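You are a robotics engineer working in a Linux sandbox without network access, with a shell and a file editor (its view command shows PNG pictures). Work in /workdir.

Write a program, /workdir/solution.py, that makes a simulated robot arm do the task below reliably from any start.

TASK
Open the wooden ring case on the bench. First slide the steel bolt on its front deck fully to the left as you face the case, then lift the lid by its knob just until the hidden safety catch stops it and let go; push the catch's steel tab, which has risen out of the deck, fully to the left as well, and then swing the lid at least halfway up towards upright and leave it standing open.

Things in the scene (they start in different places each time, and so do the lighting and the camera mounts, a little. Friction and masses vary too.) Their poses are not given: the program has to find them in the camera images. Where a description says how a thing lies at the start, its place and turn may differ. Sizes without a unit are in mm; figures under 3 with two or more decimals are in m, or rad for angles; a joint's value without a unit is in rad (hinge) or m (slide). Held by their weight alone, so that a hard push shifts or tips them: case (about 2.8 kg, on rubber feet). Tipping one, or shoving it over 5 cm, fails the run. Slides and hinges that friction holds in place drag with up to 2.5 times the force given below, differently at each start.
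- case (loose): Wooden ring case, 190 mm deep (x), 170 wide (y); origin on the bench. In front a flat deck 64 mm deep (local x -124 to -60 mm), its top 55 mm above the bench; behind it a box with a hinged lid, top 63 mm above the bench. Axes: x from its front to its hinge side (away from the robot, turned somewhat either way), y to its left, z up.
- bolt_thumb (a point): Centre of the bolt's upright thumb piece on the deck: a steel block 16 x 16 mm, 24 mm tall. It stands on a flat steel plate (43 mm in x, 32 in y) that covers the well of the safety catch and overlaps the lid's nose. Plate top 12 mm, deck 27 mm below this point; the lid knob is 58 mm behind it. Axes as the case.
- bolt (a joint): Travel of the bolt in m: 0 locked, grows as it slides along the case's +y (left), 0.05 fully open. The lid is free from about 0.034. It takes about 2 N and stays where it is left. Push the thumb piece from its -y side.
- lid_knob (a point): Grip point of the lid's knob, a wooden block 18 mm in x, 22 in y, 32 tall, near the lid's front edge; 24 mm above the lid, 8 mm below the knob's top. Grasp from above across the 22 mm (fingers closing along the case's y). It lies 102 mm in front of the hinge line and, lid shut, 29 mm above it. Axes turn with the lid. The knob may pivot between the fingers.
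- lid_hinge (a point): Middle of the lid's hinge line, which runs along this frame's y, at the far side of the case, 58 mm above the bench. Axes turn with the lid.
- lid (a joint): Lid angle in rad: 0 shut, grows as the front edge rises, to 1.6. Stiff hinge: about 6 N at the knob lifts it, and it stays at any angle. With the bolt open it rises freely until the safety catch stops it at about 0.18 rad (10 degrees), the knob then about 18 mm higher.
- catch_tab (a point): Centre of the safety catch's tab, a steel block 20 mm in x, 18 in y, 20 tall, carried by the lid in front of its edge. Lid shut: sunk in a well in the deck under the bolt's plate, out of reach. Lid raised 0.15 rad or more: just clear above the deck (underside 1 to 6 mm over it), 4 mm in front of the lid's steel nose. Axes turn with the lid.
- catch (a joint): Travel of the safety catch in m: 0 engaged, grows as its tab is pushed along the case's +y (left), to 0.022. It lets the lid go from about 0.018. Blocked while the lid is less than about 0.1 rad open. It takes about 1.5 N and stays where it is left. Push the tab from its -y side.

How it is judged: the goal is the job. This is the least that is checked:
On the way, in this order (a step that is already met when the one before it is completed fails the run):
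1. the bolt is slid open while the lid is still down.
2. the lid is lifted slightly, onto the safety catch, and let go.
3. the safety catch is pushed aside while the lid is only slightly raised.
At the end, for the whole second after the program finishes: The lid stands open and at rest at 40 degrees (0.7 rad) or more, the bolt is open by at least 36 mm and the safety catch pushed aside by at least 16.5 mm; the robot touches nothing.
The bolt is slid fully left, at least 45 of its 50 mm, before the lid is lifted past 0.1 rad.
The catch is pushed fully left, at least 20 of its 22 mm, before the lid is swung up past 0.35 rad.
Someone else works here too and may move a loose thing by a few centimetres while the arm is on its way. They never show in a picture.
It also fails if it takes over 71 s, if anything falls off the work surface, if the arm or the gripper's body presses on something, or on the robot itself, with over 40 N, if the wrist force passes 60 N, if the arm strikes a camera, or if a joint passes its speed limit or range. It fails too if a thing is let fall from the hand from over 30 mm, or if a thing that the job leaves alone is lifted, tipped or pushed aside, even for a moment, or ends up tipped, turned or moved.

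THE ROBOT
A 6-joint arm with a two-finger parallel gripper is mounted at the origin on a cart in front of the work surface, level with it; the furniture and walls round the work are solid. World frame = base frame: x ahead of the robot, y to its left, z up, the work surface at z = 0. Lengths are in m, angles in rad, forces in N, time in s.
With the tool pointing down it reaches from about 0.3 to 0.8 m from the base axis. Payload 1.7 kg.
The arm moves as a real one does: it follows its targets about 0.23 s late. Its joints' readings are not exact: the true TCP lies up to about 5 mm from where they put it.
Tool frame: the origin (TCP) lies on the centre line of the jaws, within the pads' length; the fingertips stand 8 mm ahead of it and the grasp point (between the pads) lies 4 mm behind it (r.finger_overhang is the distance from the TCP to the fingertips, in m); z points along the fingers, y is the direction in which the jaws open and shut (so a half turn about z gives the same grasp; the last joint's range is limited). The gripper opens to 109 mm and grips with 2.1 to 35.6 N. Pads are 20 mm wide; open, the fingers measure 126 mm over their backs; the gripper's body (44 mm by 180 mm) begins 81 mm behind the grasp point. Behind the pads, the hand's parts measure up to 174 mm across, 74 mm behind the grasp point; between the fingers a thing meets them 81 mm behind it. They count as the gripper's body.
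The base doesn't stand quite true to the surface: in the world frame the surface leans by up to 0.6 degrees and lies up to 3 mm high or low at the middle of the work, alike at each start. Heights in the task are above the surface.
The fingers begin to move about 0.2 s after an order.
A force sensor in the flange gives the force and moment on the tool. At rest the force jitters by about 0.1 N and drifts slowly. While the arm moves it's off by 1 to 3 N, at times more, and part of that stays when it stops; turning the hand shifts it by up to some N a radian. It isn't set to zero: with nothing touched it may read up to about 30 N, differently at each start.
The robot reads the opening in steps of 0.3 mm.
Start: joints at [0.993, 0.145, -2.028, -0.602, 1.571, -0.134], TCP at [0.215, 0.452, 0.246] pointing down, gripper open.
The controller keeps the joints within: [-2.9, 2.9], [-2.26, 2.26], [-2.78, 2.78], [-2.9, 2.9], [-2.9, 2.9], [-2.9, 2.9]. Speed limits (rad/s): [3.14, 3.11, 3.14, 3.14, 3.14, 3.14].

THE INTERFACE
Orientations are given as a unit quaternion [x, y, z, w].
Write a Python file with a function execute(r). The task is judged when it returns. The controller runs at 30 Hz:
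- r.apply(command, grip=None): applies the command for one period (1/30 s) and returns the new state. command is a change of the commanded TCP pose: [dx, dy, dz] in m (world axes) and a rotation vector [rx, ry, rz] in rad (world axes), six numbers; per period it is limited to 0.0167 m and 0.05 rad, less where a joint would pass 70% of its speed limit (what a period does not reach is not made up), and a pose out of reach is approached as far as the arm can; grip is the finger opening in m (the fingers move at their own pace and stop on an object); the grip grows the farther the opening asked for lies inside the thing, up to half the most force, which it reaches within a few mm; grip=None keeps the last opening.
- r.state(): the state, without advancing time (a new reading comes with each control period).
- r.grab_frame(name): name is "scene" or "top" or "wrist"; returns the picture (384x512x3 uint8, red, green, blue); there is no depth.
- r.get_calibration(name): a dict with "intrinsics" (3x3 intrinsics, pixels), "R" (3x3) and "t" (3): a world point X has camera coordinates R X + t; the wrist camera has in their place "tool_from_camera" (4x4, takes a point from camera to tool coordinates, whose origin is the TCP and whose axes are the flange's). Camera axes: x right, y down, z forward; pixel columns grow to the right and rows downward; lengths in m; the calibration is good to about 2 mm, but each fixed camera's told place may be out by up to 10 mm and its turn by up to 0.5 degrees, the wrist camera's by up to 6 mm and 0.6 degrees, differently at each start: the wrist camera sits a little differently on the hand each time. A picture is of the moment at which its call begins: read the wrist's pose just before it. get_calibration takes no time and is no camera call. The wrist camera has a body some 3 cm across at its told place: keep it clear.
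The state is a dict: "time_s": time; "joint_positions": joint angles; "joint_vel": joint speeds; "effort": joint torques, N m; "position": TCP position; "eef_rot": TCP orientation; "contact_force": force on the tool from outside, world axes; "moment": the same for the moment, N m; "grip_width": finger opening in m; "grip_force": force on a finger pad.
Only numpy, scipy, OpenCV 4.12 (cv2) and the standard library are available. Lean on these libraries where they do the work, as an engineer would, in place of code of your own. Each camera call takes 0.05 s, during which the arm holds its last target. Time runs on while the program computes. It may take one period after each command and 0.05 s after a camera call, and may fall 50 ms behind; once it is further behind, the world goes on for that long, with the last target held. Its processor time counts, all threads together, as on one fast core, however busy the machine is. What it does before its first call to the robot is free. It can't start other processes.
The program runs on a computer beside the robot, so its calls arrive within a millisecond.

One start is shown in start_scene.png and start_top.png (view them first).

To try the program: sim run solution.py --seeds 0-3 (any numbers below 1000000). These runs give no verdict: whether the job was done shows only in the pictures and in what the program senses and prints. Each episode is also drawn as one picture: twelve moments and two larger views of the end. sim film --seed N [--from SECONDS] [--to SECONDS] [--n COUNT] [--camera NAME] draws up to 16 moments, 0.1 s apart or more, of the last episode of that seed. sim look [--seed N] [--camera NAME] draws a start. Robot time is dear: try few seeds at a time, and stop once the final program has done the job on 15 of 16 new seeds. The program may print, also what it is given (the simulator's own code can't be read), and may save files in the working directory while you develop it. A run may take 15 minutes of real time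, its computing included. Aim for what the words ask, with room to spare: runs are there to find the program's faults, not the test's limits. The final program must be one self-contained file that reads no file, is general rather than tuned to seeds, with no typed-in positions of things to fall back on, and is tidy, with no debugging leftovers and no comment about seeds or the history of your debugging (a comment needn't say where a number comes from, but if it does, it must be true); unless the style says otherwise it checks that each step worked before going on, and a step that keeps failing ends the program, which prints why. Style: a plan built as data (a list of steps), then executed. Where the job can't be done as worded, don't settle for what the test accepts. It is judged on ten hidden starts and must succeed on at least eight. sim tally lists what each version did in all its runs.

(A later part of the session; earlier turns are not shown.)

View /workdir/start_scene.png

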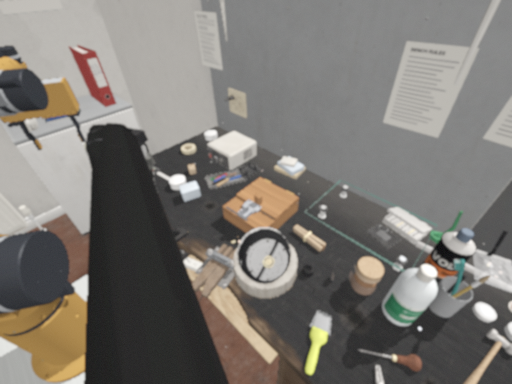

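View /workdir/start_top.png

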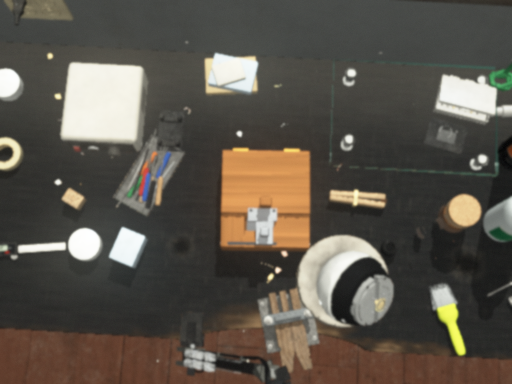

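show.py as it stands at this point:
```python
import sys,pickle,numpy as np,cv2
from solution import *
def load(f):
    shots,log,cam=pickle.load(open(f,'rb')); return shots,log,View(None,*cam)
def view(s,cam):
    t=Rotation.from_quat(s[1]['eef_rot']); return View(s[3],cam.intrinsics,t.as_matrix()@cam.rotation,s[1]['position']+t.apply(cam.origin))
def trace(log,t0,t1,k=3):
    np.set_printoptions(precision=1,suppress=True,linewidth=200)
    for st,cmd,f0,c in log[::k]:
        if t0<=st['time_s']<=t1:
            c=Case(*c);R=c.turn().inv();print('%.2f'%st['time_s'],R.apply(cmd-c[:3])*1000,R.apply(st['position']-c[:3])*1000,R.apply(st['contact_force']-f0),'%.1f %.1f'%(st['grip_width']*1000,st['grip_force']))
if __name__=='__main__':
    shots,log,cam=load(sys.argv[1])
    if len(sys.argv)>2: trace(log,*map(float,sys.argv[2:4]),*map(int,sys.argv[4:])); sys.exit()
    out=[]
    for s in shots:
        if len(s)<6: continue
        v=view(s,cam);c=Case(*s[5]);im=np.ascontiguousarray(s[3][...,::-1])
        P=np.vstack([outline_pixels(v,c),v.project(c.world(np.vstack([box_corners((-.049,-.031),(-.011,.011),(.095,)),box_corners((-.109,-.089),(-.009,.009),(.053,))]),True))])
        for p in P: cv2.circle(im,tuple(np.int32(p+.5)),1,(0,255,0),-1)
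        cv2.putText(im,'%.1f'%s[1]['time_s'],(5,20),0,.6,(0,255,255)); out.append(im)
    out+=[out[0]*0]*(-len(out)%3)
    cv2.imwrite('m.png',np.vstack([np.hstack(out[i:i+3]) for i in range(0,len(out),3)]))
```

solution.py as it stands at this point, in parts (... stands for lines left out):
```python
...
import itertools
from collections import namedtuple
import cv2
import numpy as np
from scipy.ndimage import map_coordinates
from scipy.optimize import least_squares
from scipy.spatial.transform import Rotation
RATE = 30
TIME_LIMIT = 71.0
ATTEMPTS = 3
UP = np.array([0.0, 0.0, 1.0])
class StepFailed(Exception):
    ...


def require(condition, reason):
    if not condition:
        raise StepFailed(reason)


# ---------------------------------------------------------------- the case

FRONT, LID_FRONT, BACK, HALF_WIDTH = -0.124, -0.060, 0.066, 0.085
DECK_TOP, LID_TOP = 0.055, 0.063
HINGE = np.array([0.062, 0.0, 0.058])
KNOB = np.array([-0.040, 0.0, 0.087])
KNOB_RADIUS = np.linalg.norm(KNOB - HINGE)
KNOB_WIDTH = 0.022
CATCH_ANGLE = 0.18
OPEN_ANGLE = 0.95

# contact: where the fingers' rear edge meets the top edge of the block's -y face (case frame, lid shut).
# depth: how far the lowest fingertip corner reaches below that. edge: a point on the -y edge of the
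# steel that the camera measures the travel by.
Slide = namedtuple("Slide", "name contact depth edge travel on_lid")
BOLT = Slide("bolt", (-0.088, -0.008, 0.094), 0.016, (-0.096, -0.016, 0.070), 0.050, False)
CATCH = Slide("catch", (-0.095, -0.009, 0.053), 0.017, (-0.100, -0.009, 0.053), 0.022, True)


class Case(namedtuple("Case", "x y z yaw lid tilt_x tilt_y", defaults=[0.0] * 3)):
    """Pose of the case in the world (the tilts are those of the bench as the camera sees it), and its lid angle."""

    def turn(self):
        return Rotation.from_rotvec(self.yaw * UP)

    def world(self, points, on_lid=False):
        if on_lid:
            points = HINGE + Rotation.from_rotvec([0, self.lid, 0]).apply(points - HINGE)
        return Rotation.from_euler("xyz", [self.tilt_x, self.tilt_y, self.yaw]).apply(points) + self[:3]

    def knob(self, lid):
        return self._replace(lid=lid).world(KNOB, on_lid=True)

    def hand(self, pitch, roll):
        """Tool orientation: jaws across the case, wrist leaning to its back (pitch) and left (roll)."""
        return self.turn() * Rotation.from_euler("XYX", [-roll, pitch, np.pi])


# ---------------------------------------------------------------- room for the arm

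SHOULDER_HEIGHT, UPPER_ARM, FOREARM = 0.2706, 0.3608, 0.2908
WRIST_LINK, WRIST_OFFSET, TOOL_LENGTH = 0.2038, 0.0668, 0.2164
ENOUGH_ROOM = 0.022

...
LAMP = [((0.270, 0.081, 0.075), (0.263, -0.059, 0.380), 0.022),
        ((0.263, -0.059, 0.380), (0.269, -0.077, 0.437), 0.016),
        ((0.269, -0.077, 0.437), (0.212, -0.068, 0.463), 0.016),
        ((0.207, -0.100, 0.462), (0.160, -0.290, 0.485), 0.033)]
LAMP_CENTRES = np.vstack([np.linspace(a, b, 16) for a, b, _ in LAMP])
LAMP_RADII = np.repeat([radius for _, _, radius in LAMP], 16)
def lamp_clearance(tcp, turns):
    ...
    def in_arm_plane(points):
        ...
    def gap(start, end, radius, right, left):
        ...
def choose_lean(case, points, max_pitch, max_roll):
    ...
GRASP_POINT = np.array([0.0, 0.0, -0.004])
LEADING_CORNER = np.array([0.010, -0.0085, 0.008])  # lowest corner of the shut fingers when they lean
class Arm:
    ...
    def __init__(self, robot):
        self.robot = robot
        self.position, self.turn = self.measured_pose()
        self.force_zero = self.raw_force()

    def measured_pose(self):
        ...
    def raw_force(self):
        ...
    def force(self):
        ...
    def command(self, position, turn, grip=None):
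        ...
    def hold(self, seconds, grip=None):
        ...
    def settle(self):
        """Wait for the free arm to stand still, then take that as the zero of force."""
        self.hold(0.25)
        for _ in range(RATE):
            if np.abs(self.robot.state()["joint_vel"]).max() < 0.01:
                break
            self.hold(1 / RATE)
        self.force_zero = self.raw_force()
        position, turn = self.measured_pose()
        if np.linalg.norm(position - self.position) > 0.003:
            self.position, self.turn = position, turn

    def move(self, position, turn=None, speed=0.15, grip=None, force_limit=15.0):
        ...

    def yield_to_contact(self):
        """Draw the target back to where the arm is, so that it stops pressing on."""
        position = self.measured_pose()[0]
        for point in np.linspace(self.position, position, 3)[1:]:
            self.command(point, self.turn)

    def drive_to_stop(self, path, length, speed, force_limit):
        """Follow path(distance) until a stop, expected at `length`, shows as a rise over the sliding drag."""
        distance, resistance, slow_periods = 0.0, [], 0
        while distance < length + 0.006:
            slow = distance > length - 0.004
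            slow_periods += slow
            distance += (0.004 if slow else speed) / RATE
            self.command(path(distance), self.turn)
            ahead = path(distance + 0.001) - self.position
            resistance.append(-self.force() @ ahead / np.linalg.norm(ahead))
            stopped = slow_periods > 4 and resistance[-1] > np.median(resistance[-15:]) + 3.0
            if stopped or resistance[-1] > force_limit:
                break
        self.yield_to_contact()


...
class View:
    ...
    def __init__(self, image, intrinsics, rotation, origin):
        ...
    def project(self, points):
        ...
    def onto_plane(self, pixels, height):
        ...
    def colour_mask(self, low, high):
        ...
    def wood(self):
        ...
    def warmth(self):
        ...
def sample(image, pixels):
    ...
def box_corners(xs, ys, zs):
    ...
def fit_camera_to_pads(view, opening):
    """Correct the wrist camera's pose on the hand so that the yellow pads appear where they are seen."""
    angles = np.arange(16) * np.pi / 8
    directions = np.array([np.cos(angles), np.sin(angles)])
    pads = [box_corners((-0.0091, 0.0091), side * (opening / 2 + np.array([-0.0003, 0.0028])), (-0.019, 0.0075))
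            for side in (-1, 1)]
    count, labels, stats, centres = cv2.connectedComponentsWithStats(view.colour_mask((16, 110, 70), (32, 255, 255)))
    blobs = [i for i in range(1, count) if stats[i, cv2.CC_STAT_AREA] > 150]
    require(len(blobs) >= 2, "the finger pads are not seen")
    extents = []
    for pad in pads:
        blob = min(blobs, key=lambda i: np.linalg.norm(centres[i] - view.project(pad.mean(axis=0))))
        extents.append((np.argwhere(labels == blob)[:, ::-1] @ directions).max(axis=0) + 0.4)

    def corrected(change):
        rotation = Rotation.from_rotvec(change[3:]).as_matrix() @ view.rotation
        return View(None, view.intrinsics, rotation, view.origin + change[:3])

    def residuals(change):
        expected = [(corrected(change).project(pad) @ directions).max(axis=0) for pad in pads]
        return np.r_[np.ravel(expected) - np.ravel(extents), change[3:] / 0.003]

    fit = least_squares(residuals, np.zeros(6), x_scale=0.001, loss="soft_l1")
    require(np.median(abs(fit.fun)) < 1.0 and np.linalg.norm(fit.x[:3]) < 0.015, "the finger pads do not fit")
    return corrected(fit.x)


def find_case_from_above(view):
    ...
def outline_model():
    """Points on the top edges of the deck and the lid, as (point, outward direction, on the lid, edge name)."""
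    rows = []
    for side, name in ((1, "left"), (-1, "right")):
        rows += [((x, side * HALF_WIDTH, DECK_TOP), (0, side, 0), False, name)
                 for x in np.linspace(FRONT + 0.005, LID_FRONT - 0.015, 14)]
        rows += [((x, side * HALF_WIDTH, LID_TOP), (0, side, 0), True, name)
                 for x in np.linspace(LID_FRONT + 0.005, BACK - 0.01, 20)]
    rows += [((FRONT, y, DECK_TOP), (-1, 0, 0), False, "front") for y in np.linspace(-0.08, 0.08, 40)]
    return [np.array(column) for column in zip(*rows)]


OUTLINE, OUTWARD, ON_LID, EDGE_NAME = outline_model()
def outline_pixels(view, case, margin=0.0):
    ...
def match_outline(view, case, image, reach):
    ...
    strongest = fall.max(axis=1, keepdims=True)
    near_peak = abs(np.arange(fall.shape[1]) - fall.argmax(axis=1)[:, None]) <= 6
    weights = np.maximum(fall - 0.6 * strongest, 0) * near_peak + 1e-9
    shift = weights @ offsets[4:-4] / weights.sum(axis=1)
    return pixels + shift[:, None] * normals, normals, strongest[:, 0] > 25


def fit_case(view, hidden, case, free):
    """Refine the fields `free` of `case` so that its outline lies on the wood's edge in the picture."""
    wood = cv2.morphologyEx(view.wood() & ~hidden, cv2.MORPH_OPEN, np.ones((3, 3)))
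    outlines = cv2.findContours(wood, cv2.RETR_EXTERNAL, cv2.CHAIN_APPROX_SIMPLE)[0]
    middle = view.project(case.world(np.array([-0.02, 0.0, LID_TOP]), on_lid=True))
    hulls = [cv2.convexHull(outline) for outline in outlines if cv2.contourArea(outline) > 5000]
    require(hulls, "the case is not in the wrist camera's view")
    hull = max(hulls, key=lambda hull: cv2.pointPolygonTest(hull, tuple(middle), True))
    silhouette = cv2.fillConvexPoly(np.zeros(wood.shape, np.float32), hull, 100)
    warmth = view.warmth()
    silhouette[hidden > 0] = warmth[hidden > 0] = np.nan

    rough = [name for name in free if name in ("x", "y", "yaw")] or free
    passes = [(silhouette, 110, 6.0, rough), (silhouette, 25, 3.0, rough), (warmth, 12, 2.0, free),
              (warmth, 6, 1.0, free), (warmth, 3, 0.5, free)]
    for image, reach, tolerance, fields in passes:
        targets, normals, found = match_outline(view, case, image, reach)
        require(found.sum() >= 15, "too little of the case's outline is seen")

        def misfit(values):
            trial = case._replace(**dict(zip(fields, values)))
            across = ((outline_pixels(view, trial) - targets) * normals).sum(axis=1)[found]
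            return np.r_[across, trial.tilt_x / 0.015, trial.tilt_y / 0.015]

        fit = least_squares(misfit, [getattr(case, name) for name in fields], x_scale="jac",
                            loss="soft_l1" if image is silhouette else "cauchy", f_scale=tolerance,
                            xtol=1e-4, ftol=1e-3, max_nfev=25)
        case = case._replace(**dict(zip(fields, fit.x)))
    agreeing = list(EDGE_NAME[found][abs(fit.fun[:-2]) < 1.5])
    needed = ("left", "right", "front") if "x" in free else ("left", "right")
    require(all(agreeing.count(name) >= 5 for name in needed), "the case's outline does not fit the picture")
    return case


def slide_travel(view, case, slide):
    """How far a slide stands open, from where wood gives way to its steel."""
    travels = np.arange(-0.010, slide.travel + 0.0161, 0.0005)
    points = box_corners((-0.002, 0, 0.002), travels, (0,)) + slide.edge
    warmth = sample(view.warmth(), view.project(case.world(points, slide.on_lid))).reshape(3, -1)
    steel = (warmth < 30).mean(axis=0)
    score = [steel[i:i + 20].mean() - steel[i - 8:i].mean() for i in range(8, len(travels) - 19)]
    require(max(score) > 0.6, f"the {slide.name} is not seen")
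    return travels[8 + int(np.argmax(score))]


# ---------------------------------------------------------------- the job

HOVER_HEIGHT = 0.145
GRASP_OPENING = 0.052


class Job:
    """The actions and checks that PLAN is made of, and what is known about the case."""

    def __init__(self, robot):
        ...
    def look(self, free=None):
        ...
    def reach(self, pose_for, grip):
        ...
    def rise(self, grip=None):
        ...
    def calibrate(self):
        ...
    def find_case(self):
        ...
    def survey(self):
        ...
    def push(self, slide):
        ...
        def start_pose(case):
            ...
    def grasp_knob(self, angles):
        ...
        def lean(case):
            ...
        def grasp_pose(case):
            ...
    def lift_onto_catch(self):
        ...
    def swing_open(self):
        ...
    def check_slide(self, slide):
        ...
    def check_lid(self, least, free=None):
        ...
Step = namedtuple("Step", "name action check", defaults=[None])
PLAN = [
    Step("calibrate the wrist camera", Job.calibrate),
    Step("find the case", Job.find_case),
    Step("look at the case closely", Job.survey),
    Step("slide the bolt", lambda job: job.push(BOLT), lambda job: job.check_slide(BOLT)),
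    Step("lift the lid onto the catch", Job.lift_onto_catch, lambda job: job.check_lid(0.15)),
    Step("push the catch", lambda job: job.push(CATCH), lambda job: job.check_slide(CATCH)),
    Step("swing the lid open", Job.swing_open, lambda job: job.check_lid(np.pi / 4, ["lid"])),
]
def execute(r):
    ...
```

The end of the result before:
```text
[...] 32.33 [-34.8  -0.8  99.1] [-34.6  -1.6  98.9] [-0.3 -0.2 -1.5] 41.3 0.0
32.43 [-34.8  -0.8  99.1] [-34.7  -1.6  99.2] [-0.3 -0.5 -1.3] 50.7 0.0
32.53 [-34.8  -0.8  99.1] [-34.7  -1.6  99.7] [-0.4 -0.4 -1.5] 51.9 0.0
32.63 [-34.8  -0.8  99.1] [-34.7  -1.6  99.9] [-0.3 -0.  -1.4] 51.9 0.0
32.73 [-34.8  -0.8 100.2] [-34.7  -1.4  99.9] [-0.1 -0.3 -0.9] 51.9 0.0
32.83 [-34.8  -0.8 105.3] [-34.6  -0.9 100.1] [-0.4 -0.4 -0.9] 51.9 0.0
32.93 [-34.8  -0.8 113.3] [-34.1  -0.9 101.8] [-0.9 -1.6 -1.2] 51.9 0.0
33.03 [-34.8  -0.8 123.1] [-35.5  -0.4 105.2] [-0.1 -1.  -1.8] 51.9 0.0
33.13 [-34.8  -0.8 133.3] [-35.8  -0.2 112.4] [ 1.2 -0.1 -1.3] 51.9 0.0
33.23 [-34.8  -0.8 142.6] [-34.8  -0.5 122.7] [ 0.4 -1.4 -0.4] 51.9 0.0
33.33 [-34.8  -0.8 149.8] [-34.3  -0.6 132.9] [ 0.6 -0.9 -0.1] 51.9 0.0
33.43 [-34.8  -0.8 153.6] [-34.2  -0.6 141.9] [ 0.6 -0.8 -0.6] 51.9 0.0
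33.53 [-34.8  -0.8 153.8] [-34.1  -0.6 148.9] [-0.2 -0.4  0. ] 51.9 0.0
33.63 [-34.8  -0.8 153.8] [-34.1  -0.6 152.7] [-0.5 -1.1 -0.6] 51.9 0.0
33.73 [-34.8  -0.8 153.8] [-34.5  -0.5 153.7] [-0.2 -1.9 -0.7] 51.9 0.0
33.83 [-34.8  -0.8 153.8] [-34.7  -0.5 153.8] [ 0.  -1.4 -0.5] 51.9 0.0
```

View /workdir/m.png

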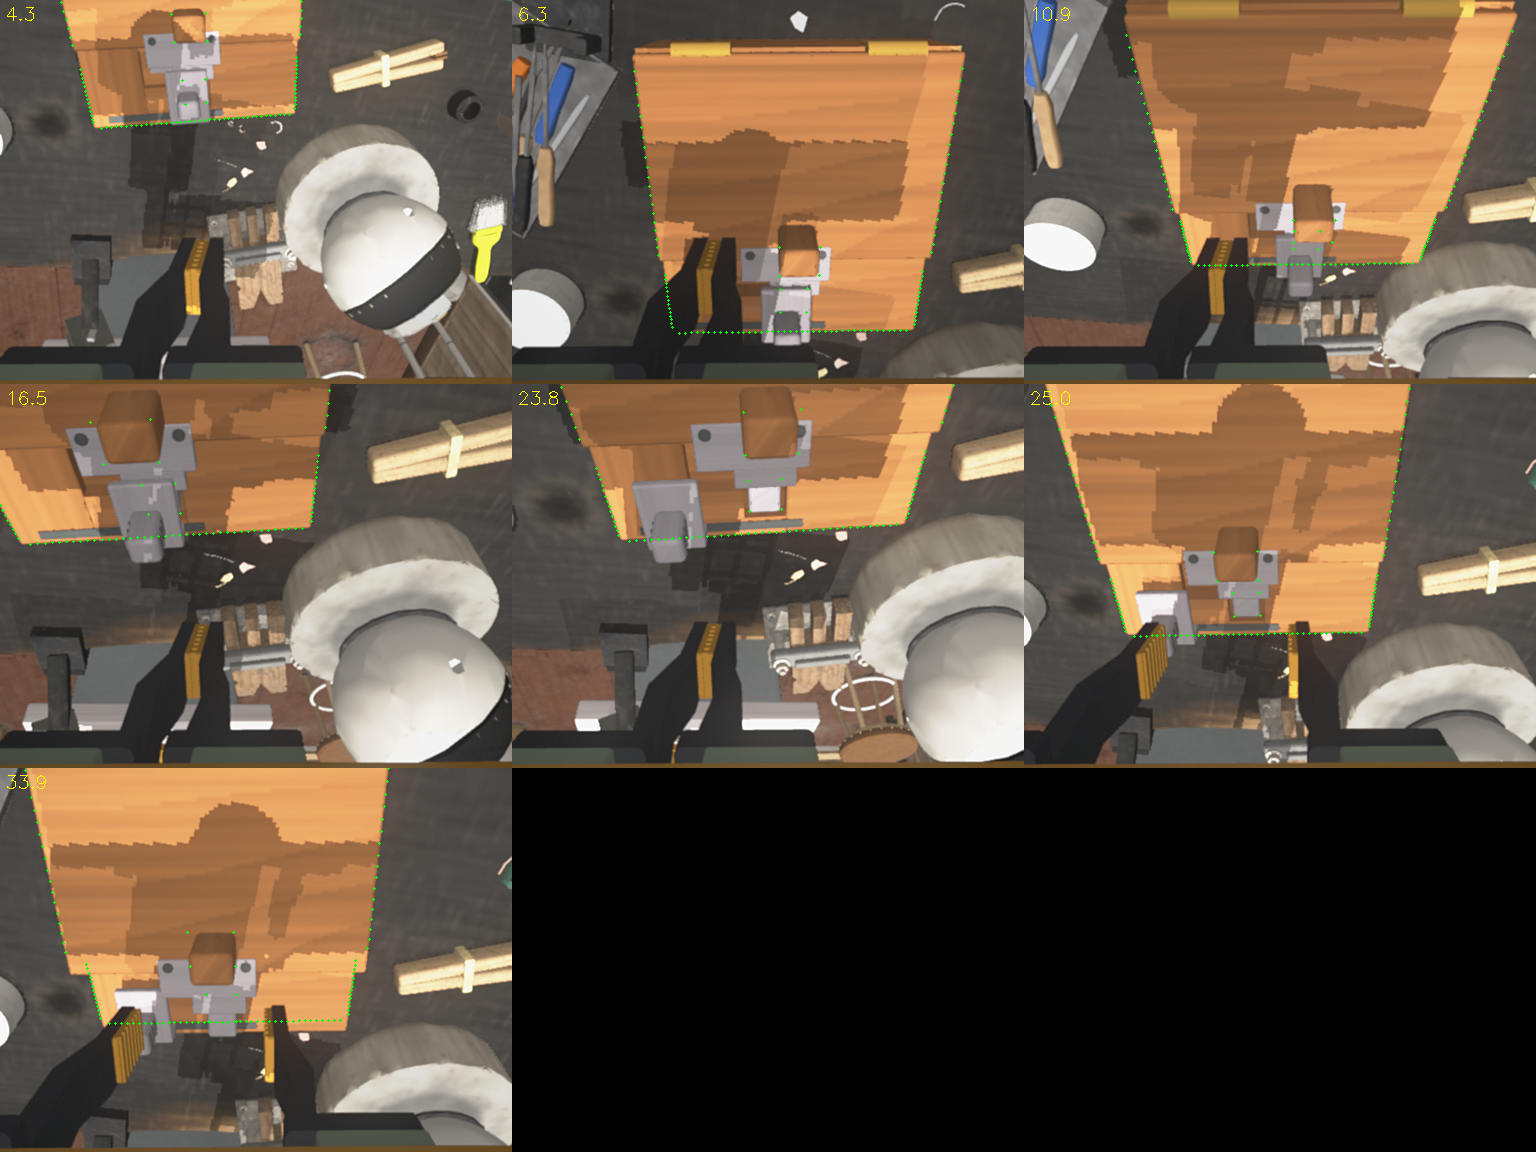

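```bash
cd /workdir; python3 - <<'E'
s=open('solution.py').read()
def rep(a,b):
    global s
    assert a in s,a
    s=s.replace(a,b)
def between(a,b,new):
    global s
    i=s.index(a);j=s.index(b,i) if b else len(s)
    old=s[i:j]; s=s[:i]+new+s[j:]; return old
rep("(-0.019, 0.0075)","(-0.0222, 0.0043)")
rep("OPEN_ANGLE = 0.95","OPEN_ANGLE = 1.02")
between("# contact: where","class Case(",'''# contact: where the fingers' rear edge meets the top edge of the block's -y face (case frame, lid shut).
# depth: how far the lowest fingertip corner reaches below that.
Slide = namedtuple("Slide", "name contact depth travel on_lid")
BOLT = Slide("bolt", (-0.088, -0.008, 0.094), 0.016, 0.050, False)
CATCH = Slide("catch", (-0.096, -0.009, 0.053), 0.016, 0.022, True)


''')
rep('''    def hand(self, pitch, roll):''','''    def lid_angle_at(self, knob):
        """The lid angle that puts the knob nearest to a world point."""
        x, _, z = self.turn().inv().apply(knob - self.world(HINGE))
        return np.arctan2(z, -x) - np.arctan2(KNOB[2] - HINGE[2], HINGE[0] - KNOB[0])

    def left(self):
        return self.turn().apply([0.0, 1.0, 0.0])

    def hand(self, pitch, roll):''')
rep('''        position, turn = self.measured_pose()
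        if np.linalg.norm(position - self.position) > 0.003:
            self.position, self.turn = position, turn
''','''        self.position, self.turn = self.measured_pose()
''')
between("    def drive_to_stop","# ------------",'''    def give_way(self, direction):
        """This period's shift along `direction` that eases a sideways load on something held."""
        load = self.force() @ direction
        return direction * (load - np.clip(load, -2.0, 2.0)) * 0.0003 / RATE

    def drive_to_stop(self, stroke, speed, force_limit, sideways=np.zeros(3)):
        """Move straight towards a hard stop expected `stroke` away; returns how far beyond that it was met.

        The arm is springy, so progress is measured. At the stop it stalls and the force rises over the drag.
        """
        length = np.linalg.norm(stroke)
        direction, start = stroke / length, self.measured_pose()[0]
        progress, drag, stopped = [0.0] * 6, [0.0], False
        while not stopped and progress[-1] < length + 0.006 and (self.position - start) @ direction < length + 0.03:
            near = progress[-1] > length - 0.003 - 0.25 * speed
            step = direction * (0.006 if near else speed) / RATE
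            self.command(self.position + step + self.give_way(sideways), self.turn)
            progress.append((self.measured_pose()[0] - start) @ direction)
            resistance = -self.force() @ direction
            stalled = progress[-1] - progress[-6] < 0.0004
            if not stalled and progress[-1] < length - 0.002:
                drag.append(resistance)
            rise = resistance - np.median(drag[-20:])
            stopped = resistance > force_limit or (near and stalled and rise > 3.0)
        self.yield_to_contact()
        require(stopped, "no stop was felt")
        return progress[-1] - length


''')
between("def fit_case(","def slide_travel",'''def fit_case(view, hidden, case, free):
    """Refine the fields `free` of `case` so that its outline lies on the wood's edge in the picture."""
    wood = cv2.morphologyEx(view.wood() & ~hidden, cv2.MORPH_OPEN, np.ones((3, 3)))
    wood = cv2.morphologyEx(wood, cv2.MORPH_CLOSE, np.ones((13, 13)))
    outlines = cv2.findContours(wood, cv2.RETR_EXTERNAL, cv2.CHAIN_APPROX_SIMPLE)[0]
    outlines = [outline for outline in outlines if cv2.contourArea(outline) > 5000]
    require(outlines, "the case is not in the wrist camera's view")
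    middle = tuple(view.project(case.knob(case.lid)))
    outline = max(outlines, key=lambda outline: cv2.pointPolygonTest(outline, middle, True))
    silhouette = cv2.fillPoly(np.zeros(wood.shape, np.float32), [outline], 100)
    warmth = view.warmth()
    silhouette[hidden > 0] = warmth[hidden > 0] = np.nan

    before = case
    rough = [name for name in free if name in ("x", "y", "yaw")] or free
    passes = [(silhouette, 110, 6.0, rough), (silhouette, 30, 3.0, rough), (silhouette, 30, 2.0, free),
              (silhouette, 10, 1.0, free), (warmth, 3, 0.5, free)]
    for image, reach, tolerance, fields in passes:
        targets, normals, found = match_outline(view, case, image, reach)
        require(found.sum() >= 15, "too little of the case's outline is seen")

        def misfit(values):
            trial = case._replace(**dict(zip(fields, values)))
            across = ((outline_pixels(view, trial) - targets) * normals).sum(axis=1)[found]
            return np.r_[across, (trial.z - before.z) / 0.003, trial.tilt_x / 0.01, trial.tilt_y / 0.01]

        fit = least_squares(misfit, [getattr(case, name) for name in fields], x_scale="jac",
                            loss="soft_l1" if reach > 10 else "cauchy", f_scale=tolerance,
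                            xtol=1e-5, ftol=1e-3, max_nfev=25)
        case = case._replace(**dict(zip(fields, fit.x)))
    agreeing = list(EDGE_NAME[found][abs(fit.fun[:-3]) < 2.5])
    require(agreeing.count("side") >= 15 and (agreeing.count("front") >= 8 or "x" not in free),
            "the case's outline does not fit the picture")
    return case


''')
open('dev_slide.py','w').write(between("def slide_travel","# ------------",""))
rep('''for side, name in ((1, "left"), (-1, "right")):''','for side in (1, -1):')
rep("False, name)",'False, "side")');rep("True, name)",'True, "side")')
between("HOVER_HEIGHT =",None,'''CLEAR_HEIGHT = 0.145
GRASP_OPENING = 0.052
PLACE = ["x", "y", "z", "yaw"]


class Job:
    """The actions and checks that PLAN is made of, and what is known about the case."""

    def __init__(self, robot):
        self.robot = robot
        self.arm = Arm(robot)
        self.camera = None
        self.case = None
        self.stop_error = None

    def look(self, free=None):
        """Bring the case's pose (or just the fields `free`) up to date from a wrist picture."""
        self.arm.settle()
        position, turn = self.arm.measured_pose()
        half = self.robot.state()["grip_width"] / 2
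        view = View(self.robot.grab_frame("wrist"), self.camera.intrinsics,
                    turn.as_matrix() @ self.camera.rotation, position + turn.apply(self.camera.origin))
        fingers = np.zeros(view.image.shape[:2], np.uint8)
        for side in (-1, 1):
            corners = box_corners((-0.012, 0.012), (side * (half - 0.003), side * (half + 0.015)), (-0.07, 0.008))
            cv2.fillConvexPoly(fingers, cv2.convexHull(np.int32(self.camera.project(corners))), 255)
        self.case = fit_case(view, fingers, self.case, free or PLACE + (["lid"] if self.case.lid else []))

    def reach(self, pose_for, grip):
        """Come down onto pose_for(case), with a last look on the way in case someone has moved it."""
        for _ in range(4):
            position, turn = pose_for(self.case)
            self.arm.move(position - 0.085 * turn.apply(UP), turn, grip=grip)
            self.look()
            seen, turn = pose_for(self.case)
            if np.linalg.norm(seen - position) < 0.008:
                self.arm.move(seen + 0.04 * UP, turn)
                self.arm.move(seen, speed=0.06, force_limit=8.0)
                self.arm.settle()
                return
        raise StepFailed("the case does not stay in one place")

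    def withdraw(self):
        """Let go of anything held and rise straight up, clear of the case."""
        if self.robot.state()["grip_width"] > 0.005:
            self.arm.hold(0.6, GRASP_OPENING)
        height = max(CLEAR_HEIGHT, self.case.knob(self.case.lid)[2] + 0.055, self.arm.position[2])
        self.arm.move(np.r_[self.arm.position[:2], height], speed=0.1, force_limit=np.inf)

    def calibrate(self):
        self.arm.hold(0.6, grip=0.09)
        self.arm.settle()
        told = self.robot.get_calibration("wrist")
        mount = np.array(told["tool_from_camera"])
        view = View(self.robot.grab_frame("wrist"), np.array(told["intrinsics"]), mount[:3, :3], mount[:3, 3])
        self.camera = fit_camera_to_pads(view, self.robot.state()["grip_width"])

    def find_case(self):
        told = self.robot.get_calibration("top")
        rotation = np.array(told["R"]).T
        self.case = find_case_from_above(
            View(self.robot.grab_frame("top"), np.array(told["intrinsics"]), rotation, -rotation @ told["t"]))

    def survey(self):
        above = self.case.world(np.array([-0.03, 0.0, 0.23]))
        self.arm.move(above, self.case.hand(0.2, 0.15), speed=0.28, grip=0.0)
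        self.look(PLACE + ["tilt_x", "tilt_y"])

    def push(self, slide):
        """Push a slide to its left stop with the side of the shut fingers."""
        gap = 0.007

        def start_pose(case):
            contact = case.world(np.subtract(slide.contact, (0, gap, 0)), slide.on_lid)
            roll, (pitch,) = choose_lean(case, [contact - case.turn().apply([0.012, 0.012, 0.005])], 0.55, 0.45)
            turn = case.hand(pitch, roll)
            axis = turn.apply(UP)
            return contact - axis * slide.depth / axis[2] - turn.apply(LEADING_CORNER), turn

        self.reach(start_pose, grip=0.0)
        self.stop_error = self.arm.drive_to_stop((gap + slide.travel) * self.case.left(), 0.02, force_limit=13.0)
        self.arm.move(self.arm.position - 0.006 * self.case.left(), speed=0.02, force_limit=np.inf)
        self.withdraw()

    def grasp_knob(self, angles=()):
        """Take the knob; returns the hand's roll, and its pitch now and at each of the lid `angles` to come."""
        def lean(case):
            return choose_lean(case, [case.knob(lid) for lid in [case.lid, *angles]], 0.55, 0.24)

        def grasp_pose(case):
            roll, pitches = lean(case)
            turn = case.hand(pitches[0], roll)
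            return case.knob(case.lid) - turn.apply(GRASP_POINT), turn

        self.reach(grasp_pose, GRASP_OPENING)
        self.arm.hold(0.7, grip=0.0)
        width = self.robot.state()["grip_width"]
        require(-0.004 < width - KNOB_WIDTH < 0.008, f"the fingers closed to {width * 1000:.0f} mm, not on the knob")
        return lean(self.case)

    def note_lid_angle(self):
        """Take the lid angle from where the hand holds the knob."""
        position, turn = self.arm.measured_pose()
        self.case = self.case._replace(lid=self.case.lid_angle_at(position + turn.apply(GRASP_POINT)))

    def lift_onto_catch(self):
        self.grasp_knob()
        stroke = self.case.knob(CATCH_ANGLE) - self.case.knob(self.case.lid)
        try:
            self.stop_error = self.arm.drive_to_stop(stroke, 0.012, force_limit=21.0, sideways=self.case.left())
        finally:
            self.note_lid_angle()
        self.withdraw()

    def swing_open(self):
        to_come = np.linspace(self.case.lid, OPEN_ANGLE, 5)[1:]
        roll, pitches = self.grasp_knob(to_come)
        angles, shift = [self.case.lid, *to_come], np.zeros(3)
        for t in np.linspace(0, 1, 5 * RATE):
            lid = angles[0] + t * t * (3 - 2 * t) * (OPEN_ANGLE - angles[0])
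            turn = self.case.hand(np.interp(lid, angles, pitches), roll)
            shift += self.arm.give_way(self.case.left())
            self.arm.command(self.case.knob(lid) + shift - turn.apply(GRASP_POINT), turn)
            if np.linalg.norm(self.arm.force()) > 23.0:
                break
        else:
            self.arm.hold(0.3)
        self.arm.yield_to_contact()
        self.note_lid_angle()
        self.withdraw()

    def check_slide(self, slide):
        """The stop that was felt must be the end of the slide's travel."""
        travel = f"{(slide.travel + self.stop_error) * 1000:.1f} mm"
        require(abs(self.stop_error) < 0.004, f"the {slide.name} stopped at {travel}")
        return f"stop felt at {travel}"

    def check_lid(self, least, free=None):
        self.look(free)
        require(self.case.lid > least, f"the lid is only {self.case.lid:.2f} rad open")
        return f"lid seen at {self.case.lid:.2f} rad"


Step = namedtuple("Step", "name seconds action check", defaults=[None])

PLAN = [
    Step("calibrate the wrist camera", 2, Job.calibrate),
    Step("find the case", 1, Job.find_case),
    Step("look at the case closely", 5, Job.survey),
    Step("slide the bolt", 11, lambda job: job.push(BOLT), lambda job: job.check_slide(BOLT)),
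    Step("lift the lid onto the catch", 11, Job.lift_onto_catch, lambda job: job.check_lid(0.15)),
    Step("push the catch", 9, lambda job: job.push(CATCH), lambda job: job.check_slide(CATCH)),
    Step("swing the lid open", 12, Job.swing_open, lambda job: job.check_lid(np.pi / 4, ["lid"])),
]


def run_step(job, step):
    """Try a step until its check passes; False if it keeps failing or there is no time left for it."""
    for _ in range(ATTEMPTS):
        if job.robot.state()["time_s"] + step.seconds > TIME_LIMIT:
            print(f"no time left to {step.name}")
            return False
        try:
            step.action(job)
            print(f"done: {step.name}" + (f" ({step.check(job)})" if step.check else ""))
            return True
        except StepFailed as failure:
            print(f"could not {step.name}: {failure}")
            if job.case is not None:
                job.withdraw()
    return False


def execute(r):
    job = Job(r)
    for step in PLAN:
        if not run_step(job, step):
            print(f"stopped: unable to {step.name}")
            return
''')
open('solution.py','w').write(s)
E
cat > t.py <<'E'
from show import *
import time
np.set_printoptions(precision=1,suppress=True,linewidth=200)
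shots,log,cam=load('d/run_541_827.pkl');cam.origin=cam.origin+[0,0,-.0032]
class F:
    def __init__(s,x): s.x=x
    def state(s): return s.x[1]
    def grab_frame(s,n): return s.x[3]
for x in shots:
  if len(x)<6: continue
  print(x[1]['time_s'])
  for d in ((0,0,0),(.025,.02,.1),(-.025,-.02,-.1),(.02,-.03,.1),(-.02,.03,.1)):
    c=Case(.643+d[0],.011+d[1],-.004,.178+d[2],x[4][4],.005,.01)
    j=Job(F(x));j.arm.settle=lambda:0;j.camera=cam;j.case=c
    t=time.process_time()
    try: j.look();print('  ',np.array(j.case)*1000,round(time.process_time()-t,3))
    except StepFailed as e: print('  ',e)
E
python3 t.py
```

```text
4.3333
   [644.4  10.6  -5.2 178.3   0.    5.   10. ] 0.042
   [644.4  10.6  -5.2 178.3   0.    5.   10. ] 0.034
   [644.4  10.6  -5.2 178.3   0.    5.   10. ] 0.032
   too little of the case's outline is seen
   [644.4  10.6  -5.2 178.3   0.    5.   10. ] 0.036
6.3167
   [643.5  11.1  -5.6 178.9   0.    5.   10. ] 0.032
   [643.5  11.1  -5.5 178.8   0.    5.   10. ] 0.037
   [643.5  11.1  -5.6 179.    0.    5.   10. ] 0.037
   [643.5  11.1  -5.5 179.    0.    5.   10. ] 0.035
   [643.5  11.1  -5.6 178.9   0.    5.   10. ] 0.037
10.9333
   [643.4  10.8  -4.7 178.9   0.    5.   10. ] 0.032
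   [645.3  11.1  -3.4 176.7   0.    5.   10. ] 0.057
   [643.2  10.7  -4.9 179.    0.    5.   10. ] 0.039
   [644.1  10.9  -4.2 177.7   0.    5.   10. ] 0.043
   [643.4  10.8  -4.7 179.    0.    5.   10. ] 0.039
16.5167
   [644.8  10.9  -5.1 178.    0.    5.   10. ] 0.027
   [644.7  10.8  -5.3 177.5   0.    5.   10. ] 0.041
   [644.8  10.9  -5.1 178.2   0.    5.   10. ] 0.035
   too little of the case's outline is seen
   [644.9  11.   -4.9 178.5   0.    5.   10. ] 0.036
23.7667
   [644.2  10.6  -4.8 180.9   0.    5.   10. ] 0.028
   [644.3  10.6  -4.7 180.6   0.    5.   10. ] 0.041
   [644.2  10.6  -4.8 180.9   0.    5.   10. ] 0.035
   [644.4  10.5  -4.8 179.9   0.    5.   10. ] 0.041
   [644.5  10.3  -4.8 176.8   0.    5.   10. ] 0.046
24.9833
   [643.2  11.   -5.2 178.7   0.    5.   10. ] 0.028
   [643.5  11.   -4.9 178.7   0.    5.   10. ] 0.04
   [643.2  11.   -5.2 178.9   0.    5.   10. ] 0.034
   [643.2  11.   -5.2 178.9   0.    5.   10. ] 0.035
   [643.3  11.   -5.1 178.7   0.    5.   10. ] 0.04
33.8667
   the case's outline does not fit the picture
   [ 698.6   23.6   14.4  206.2 -120.1    5.    10. ] 0.056
   [ 698.8   22.4   14.4  191.6 -135.9    5.    10. ] 0.048
   [646.1  11.6  -2.6 178.3  73.2   5.   10. ] 0.038
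   [ 698.7   23.4   14.6  203.6 -130.     5.    10. ] 0.046
```

```bash
cd /workdir; cat > ed.py <<'E'
s=open('solution.py').read()
def rep(a,b):
    global s
    assert a in s,a
    s=s.replace(a,b)
def between(a,b,new):
    global s
    i=s.index(a);j=s.index(b,i) if b else len(s)
    old=s[i:j]; s=s[:i]+new+s[j:]; return old
def save(): open('solution.py','w').write(s)
E
python3 - <<'E'
from ed import *
between("def fit_case(","# ------------",'''def fit_outline(view, case, free, passes):
    """Refine the fields `free` of `case` in passes of (image, reach in pixels); also names the edges that fit."""
    height = case.z
    for image, reach in passes:
        targets, normals, found = match_outline(view, case, image, reach)
        require(found.sum() >= 15, "too little of the case's outline is seen")

        def misfit(values):
            trial = case._replace(**dict(zip(free, values)))
            across = ((outline_pixels(view, trial) - targets) * normals).sum(axis=1)[found]
            return np.r_[across, (trial.z - height) / 0.003, trial.tilt_x / 0.01, trial.tilt_y / 0.01]

        fit = least_squares(misfit, [getattr(case, name) for name in free], x_scale="jac",
                            loss="soft_l1" if reach > 10 else "cauchy", f_scale=min(reach / 6, 4),
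                            xtol=1e-5, ftol=1e-3, max_nfev=25)
        case = case._replace(**dict(zip(free, fit.x)))
    return case, list(EDGE_NAME[found][abs(fit.fun[:-3]) < 2.0])


def search_case(view, fingers, case):
    """Bring a pose that may be several centimetres off roughly onto the wooden patch in the picture."""
    wood = cv2.morphologyEx(view.wood() & ~fingers, cv2.MORPH_OPEN, np.ones((3, 3)))
    outlines = cv2.findContours(wood, cv2.RETR_EXTERNAL, cv2.CHAIN_APPROX_SIMPLE)[0]
    hulls = [cv2.convexHull(outline) for outline in outlines if cv2.contourArea(outline) > 8000]
    require(hulls, "the case is not in the wrist camera's view")
    middle = tuple(view.project(case.world(np.array([0.0, 0.0, LID_TOP]), on_lid=True)))
    hull = max(hulls, key=lambda hull: cv2.pointPolygonTest(hull, middle, True))
    silhouette = cv2.fillConvexPoly(np.zeros(wood.shape, np.float32), hull, 100)
    return fit_outline(view, case, ["x", "y", "yaw"], [(silhouette, 130), (silhouette, 60), (silhouette, 20)])[0]


def track_case(view, fingers, case, free):
    """Fit a pose that is right to some millimetres onto the edges of the wood."""
    sharp = view.warmth()
    without_rail = cv2.morphologyEx(sharp, cv2.MORPH_CLOSE, np.ones((13, 13)))
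    sharp[fingers > 0] = without_rail[fingers > 0] = np.nan
    case, edges = fit_outline(view, case, free, [(without_rail, 16), (without_rail, 7), (sharp, 3)])
    require(edges.count("side") >= 18 and (edges.count("front") >= 8 or "x" not in free),
            "the case's outline does not fit the picture")
    return case


''')
rep("np.linspace(FRONT + 0.005, LID_FRONT - 0.015, 14)","np.linspace(FRONT + 0.004, LID_FRONT - 0.028, 14)")
rep('''    def look(self, free=None):
        """Bring the case's pose (or just the fields `free`) up to date from a wrist picture."""
''','''    def wrist_view(self):
        """A wrist picture taken at rest, and a mask of where the fingers are in it."""
''')
between("        self.case = fit_case(view","    def withdraw",'''        return view, fingers

    def look(self, free=None):
        """Bring the case's pose (or just the fields `free`) up to date."""
        self.case = track_case(*self.wrist_view(), self.case, free or PLACE + (["lid"] if self.case.lid else []))

    def reach(self, pose_for, grip):
        """Come down onto pose_for(case), with a last look on the way in case someone has moved it."""
        position, turn = pose_for(self.case)
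        self.arm.move(position - 0.085 * turn.apply(UP), turn, grip=grip)
        self.look()
        position, turn = pose_for(self.case)
        self.arm.move(position + 0.04 * UP, turn)
        self.arm.move(position, speed=0.06, force_limit=8.0)
        self.arm.settle()

''')
between("    def survey","    def push",'''    def survey(self):
        """Look at the whole case from high enough to find it even if it has been moved."""
        above = self.case.world(np.array([-0.03, 0.0, 0.0])) + (self.case.knob(self.case.lid)[2] + 0.15) * UP
        self.arm.move(above, self.case.hand(0.2, 0.15), speed=0.28, grip=0.0)
        view, fingers = self.wrist_view()
        free = PLACE + (["lid"] if self.case.lid else ["tilt_x", "tilt_y"])
        self.case = track_case(view, fingers, search_case(view, fingers, self.case), free)

''')
between("def run_step","def execute",'''def run_step(job, step):
    """Try a step until its check passes; False if it keeps failing or there is no time left for it."""
    for attempt in range(ATTEMPTS):
        if job.robot.state()["time_s"] + step.seconds > TIME_LIMIT:
            print(f"no time left to {step.name}")
            return False
        try:
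            if attempt and step.check:
                job.survey()
            step.action(job)
            print(f"done: {step.name}" + (f" ({step.check(job)})" if step.check else ""))
            return True
        except StepFailed as failure:
            print(f"could not {step.name}: {failure}")
            if job.case is not None:
                job.withdraw()
    return False


''')
save()
E
cat > t.py <<'E'
from show import *
import time
np.set_printoptions(precision=1,suppress=True,linewidth=200)
shots,log,cam=load('d/run_541_827.pkl');cam.origin=cam.origin+[0,0,-.0032]
class F:
    def __init__(s,x): s.x=x
    def state(s): return s.x[1]
    def grab_frame(s,n): return s.x[3]
for x in shots:
  if len(x)<6: continue
  print(x[1]['time_s'])
  for d in ((0,0,0),(.003,.003,.01),(-.004,-.003,-.01),(.02,0,0),(-.02,0,0),(0,.02,0),(.04,-.03,.1),(-.04,.03,.1)):
    c=Case(.643+d[0],.011+d[1],-.004,.178+d[2],x[4][4]*.8,.005,.01)
    j=Job(F(x));j.arm.settle=lambda:0;j.camera=cam;j.case=c
    try: j.look();print('  ',np.array(j.case[:5])*1000,end='')
    except StepFailed as e: print('  ',e,end='')
    v,f=j.wrist_view()
    try: print('  |',np.array(track_case(v,f,search_case(v,f,c),PLACE+(['lid'] if c.lid else []))[:5])*1000)
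    except StepFailed as e: print('  |',e)
E
python3 t.py
```

```text
4.3333
   [644.4  10.6  -5.2 178.3   0. ]  | [644.4  10.6  -5.2 178.3   0. ]
   [644.4  10.6  -5.2 178.3   0. ]  | [644.4  10.6  -5.2 178.3   0. ]
   [644.4  10.6  -5.3 178.4   0. ]  | [644.4  10.6  -5.2 178.3   0. ]
   [654.5  12.4  -4.3 178.    0. ]  | [644.4  10.6  -5.2 178.3   0. ]
   the case's outline does not fit the picture  | [644.4  10.6  -5.2 178.3   0. ]
   too little of the case's outline is seen  | [644.4  10.6  -5.2 178.3   0. ]
   too little of the case's outline is seen  | [644.4  10.6  -5.2 178.3   0. ]
   too little of the case's outline is seen  | [644.4  10.6  -5.2 178.3   0. ]
6.3167
   [643.3  11.1  -5.7 179.6   0. ]  | [643.4  11.1  -5.6 179.5   0. ]
   [643.3  11.1  -5.6 179.5   0. ]  | [643.4  11.1  -5.6 179.5   0. ]
   [643.2  11.1  -5.7 179.7   0. ]  | [643.4  11.1  -5.6 179.5   0. ]
   the case's outline does not fit the picture  | [643.4  11.1  -5.6 179.5   0. ]
   the case's outline does not fit the picture  | [643.4  11.1  -5.6 179.4   0. ]
   too little of the case's outline is seen  | [643.4  11.1  -5.6 179.5   0. ]
   too little of the case's outline is seen  | [643.4  11.1  -5.6 179.5   0. ]
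   too little of the case's outline is seen  | [643.4  11.1  -5.5 179.4   0. ]
10.9333
   [642.7  10.6  -4.7 181.5   0. ]  | [643.5  10.8  -4.4 180.1   0. ]
   [643.   10.7  -4.6 181.2   0. ]  | [643.6  10.8  -4.3 179.7   0. ]
   [642.4  10.5  -5.  181.7   0. ]  | [643.4  10.8  -4.4 180.2   0. ]
   [645.7  11.1  -3.2 174.    0. ]  | [644.   10.9  -4.  179.1   0. ]
   [640.1  10.1  -6.5 188.    0. ]  | [643.6  10.8  -4.3 179.7   0. ]
   too little of the case's outline is seen  | [643.6  10.8  -4.3 179.7   0. ]
   too little of the case's outline is seen  | [644.   10.9  -4.  179.1   0. ]
   too little of the case's outline is seen  | [643.9  10.9  -4.1 179.3   0. ]
16.5167
   [644.8  10.7  -5.2 177.    0. ]  | [644.9  11.   -4.9 178.6   0. ]
   [644.9  10.8  -5.1 177.    0. ]  | [644.9  11.   -4.9 178.6   0. ]
   [644.7  10.6  -5.4 176.6   0. ]  | [644.9  11.   -4.9 178.6   0. ]
   [653.1  12.3  -6.1 177.7   0. ]  | [644.9  11.   -4.9 178.7   0. ]
   the case's outline does not fit the picture  | [644.9  11.   -4.9 178.5   0. ]
   [650.4  14.3   2.2 183.7   0. ]  | [644.9  11.   -4.9 178.6   0. ]
   too little of the case's outline is seen  | [644.8  10.8  -5.1 177.9   0. ]
   too little of the case's outline is seen  | [644.9  10.9  -5.  178.2   0. ]
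23.7667
   [644.4  11.2  -4.3 183.5   0. ]  | [644.4  11.1  -4.3 183.4   0. ]
   [644.5  11.1  -4.2 183.2   0. ]  | [644.4  11.1  -4.3 183.4   0. ]
   [644.3  11.3  -4.5 183.8   0. ]  | [644.4  11.1  -4.3 183.4   0. ]
   the case's outline does not fit the picture  | [644.4  11.1  -4.3 183.4   0. ]
   the case's outline does not fit the picture  | [644.4  11.2  -4.3 183.4   0. ]
   the case's outline does not fit the picture  | [644.4  11.2  -4.3 183.4   0. ]
   too little of the case's outline is seen  | [644.5  11.1  -4.3 183.4   0. ]
   too little of the case's outline is seen  | [644.4  11.2  -4.4 183.5   0. ]
24.9833
   [643.3  11.   -5.1 179.2   0. ]  | [643.5  11.   -5.  179.1   0. ]
   [643.3  11.   -5.1 179.    0. ]  | [643.5  11.   -5.  179.1   0. ]
   [643.1  11.   -5.3 179.6   0. ]  | [643.5  11.   -5.  179.1   0. ]
   [653.1  12.7  -4.9 176.8   0. ]  | [643.5  11.   -5.  179.1   0. ]
   the case's outline does not fit the picture  | [643.5  11.   -5.  179.1   0. ]
   too little of the case's outline is seen  | [643.5  11.   -5.  179.1   0. ]
   too little of the case's outline is seen  | [643.4  11.   -5.  179.1   0. ]
   too little of the case's outline is seen  | [643.5  11.   -4.9 179.    0. ]
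33.8667
   [643.4  11.1  -5.2 179.5 130.3]  | [643.6  11.1  -5.  179.2 129.5]
   [643.5  11.1  -5.1 179.3 129.6]  | [643.6  11.1  -5.  179.2 129.5]
   [643.3  11.1  -5.3 179.7 131.1]  | [643.6  11.1  -5.  179.2 129.6]
   [653.5  13.   -4.7 178.5 104.5]  | [643.7  11.2  -4.9 179.1 129.1]
   the case's outline does not fit the picture  | [643.7  11.2  -4.9 179.  128.7]
   too little of the case's outline is seen  | [643.7  11.1  -5.  179.1 129.5]
   too little of the case's outline is seen  | [643.6  11.1  -5.  179.2 129.1]
   too little of the case's outline is seen  | [644.   11.2  -4.6 178.8 125.5]
```

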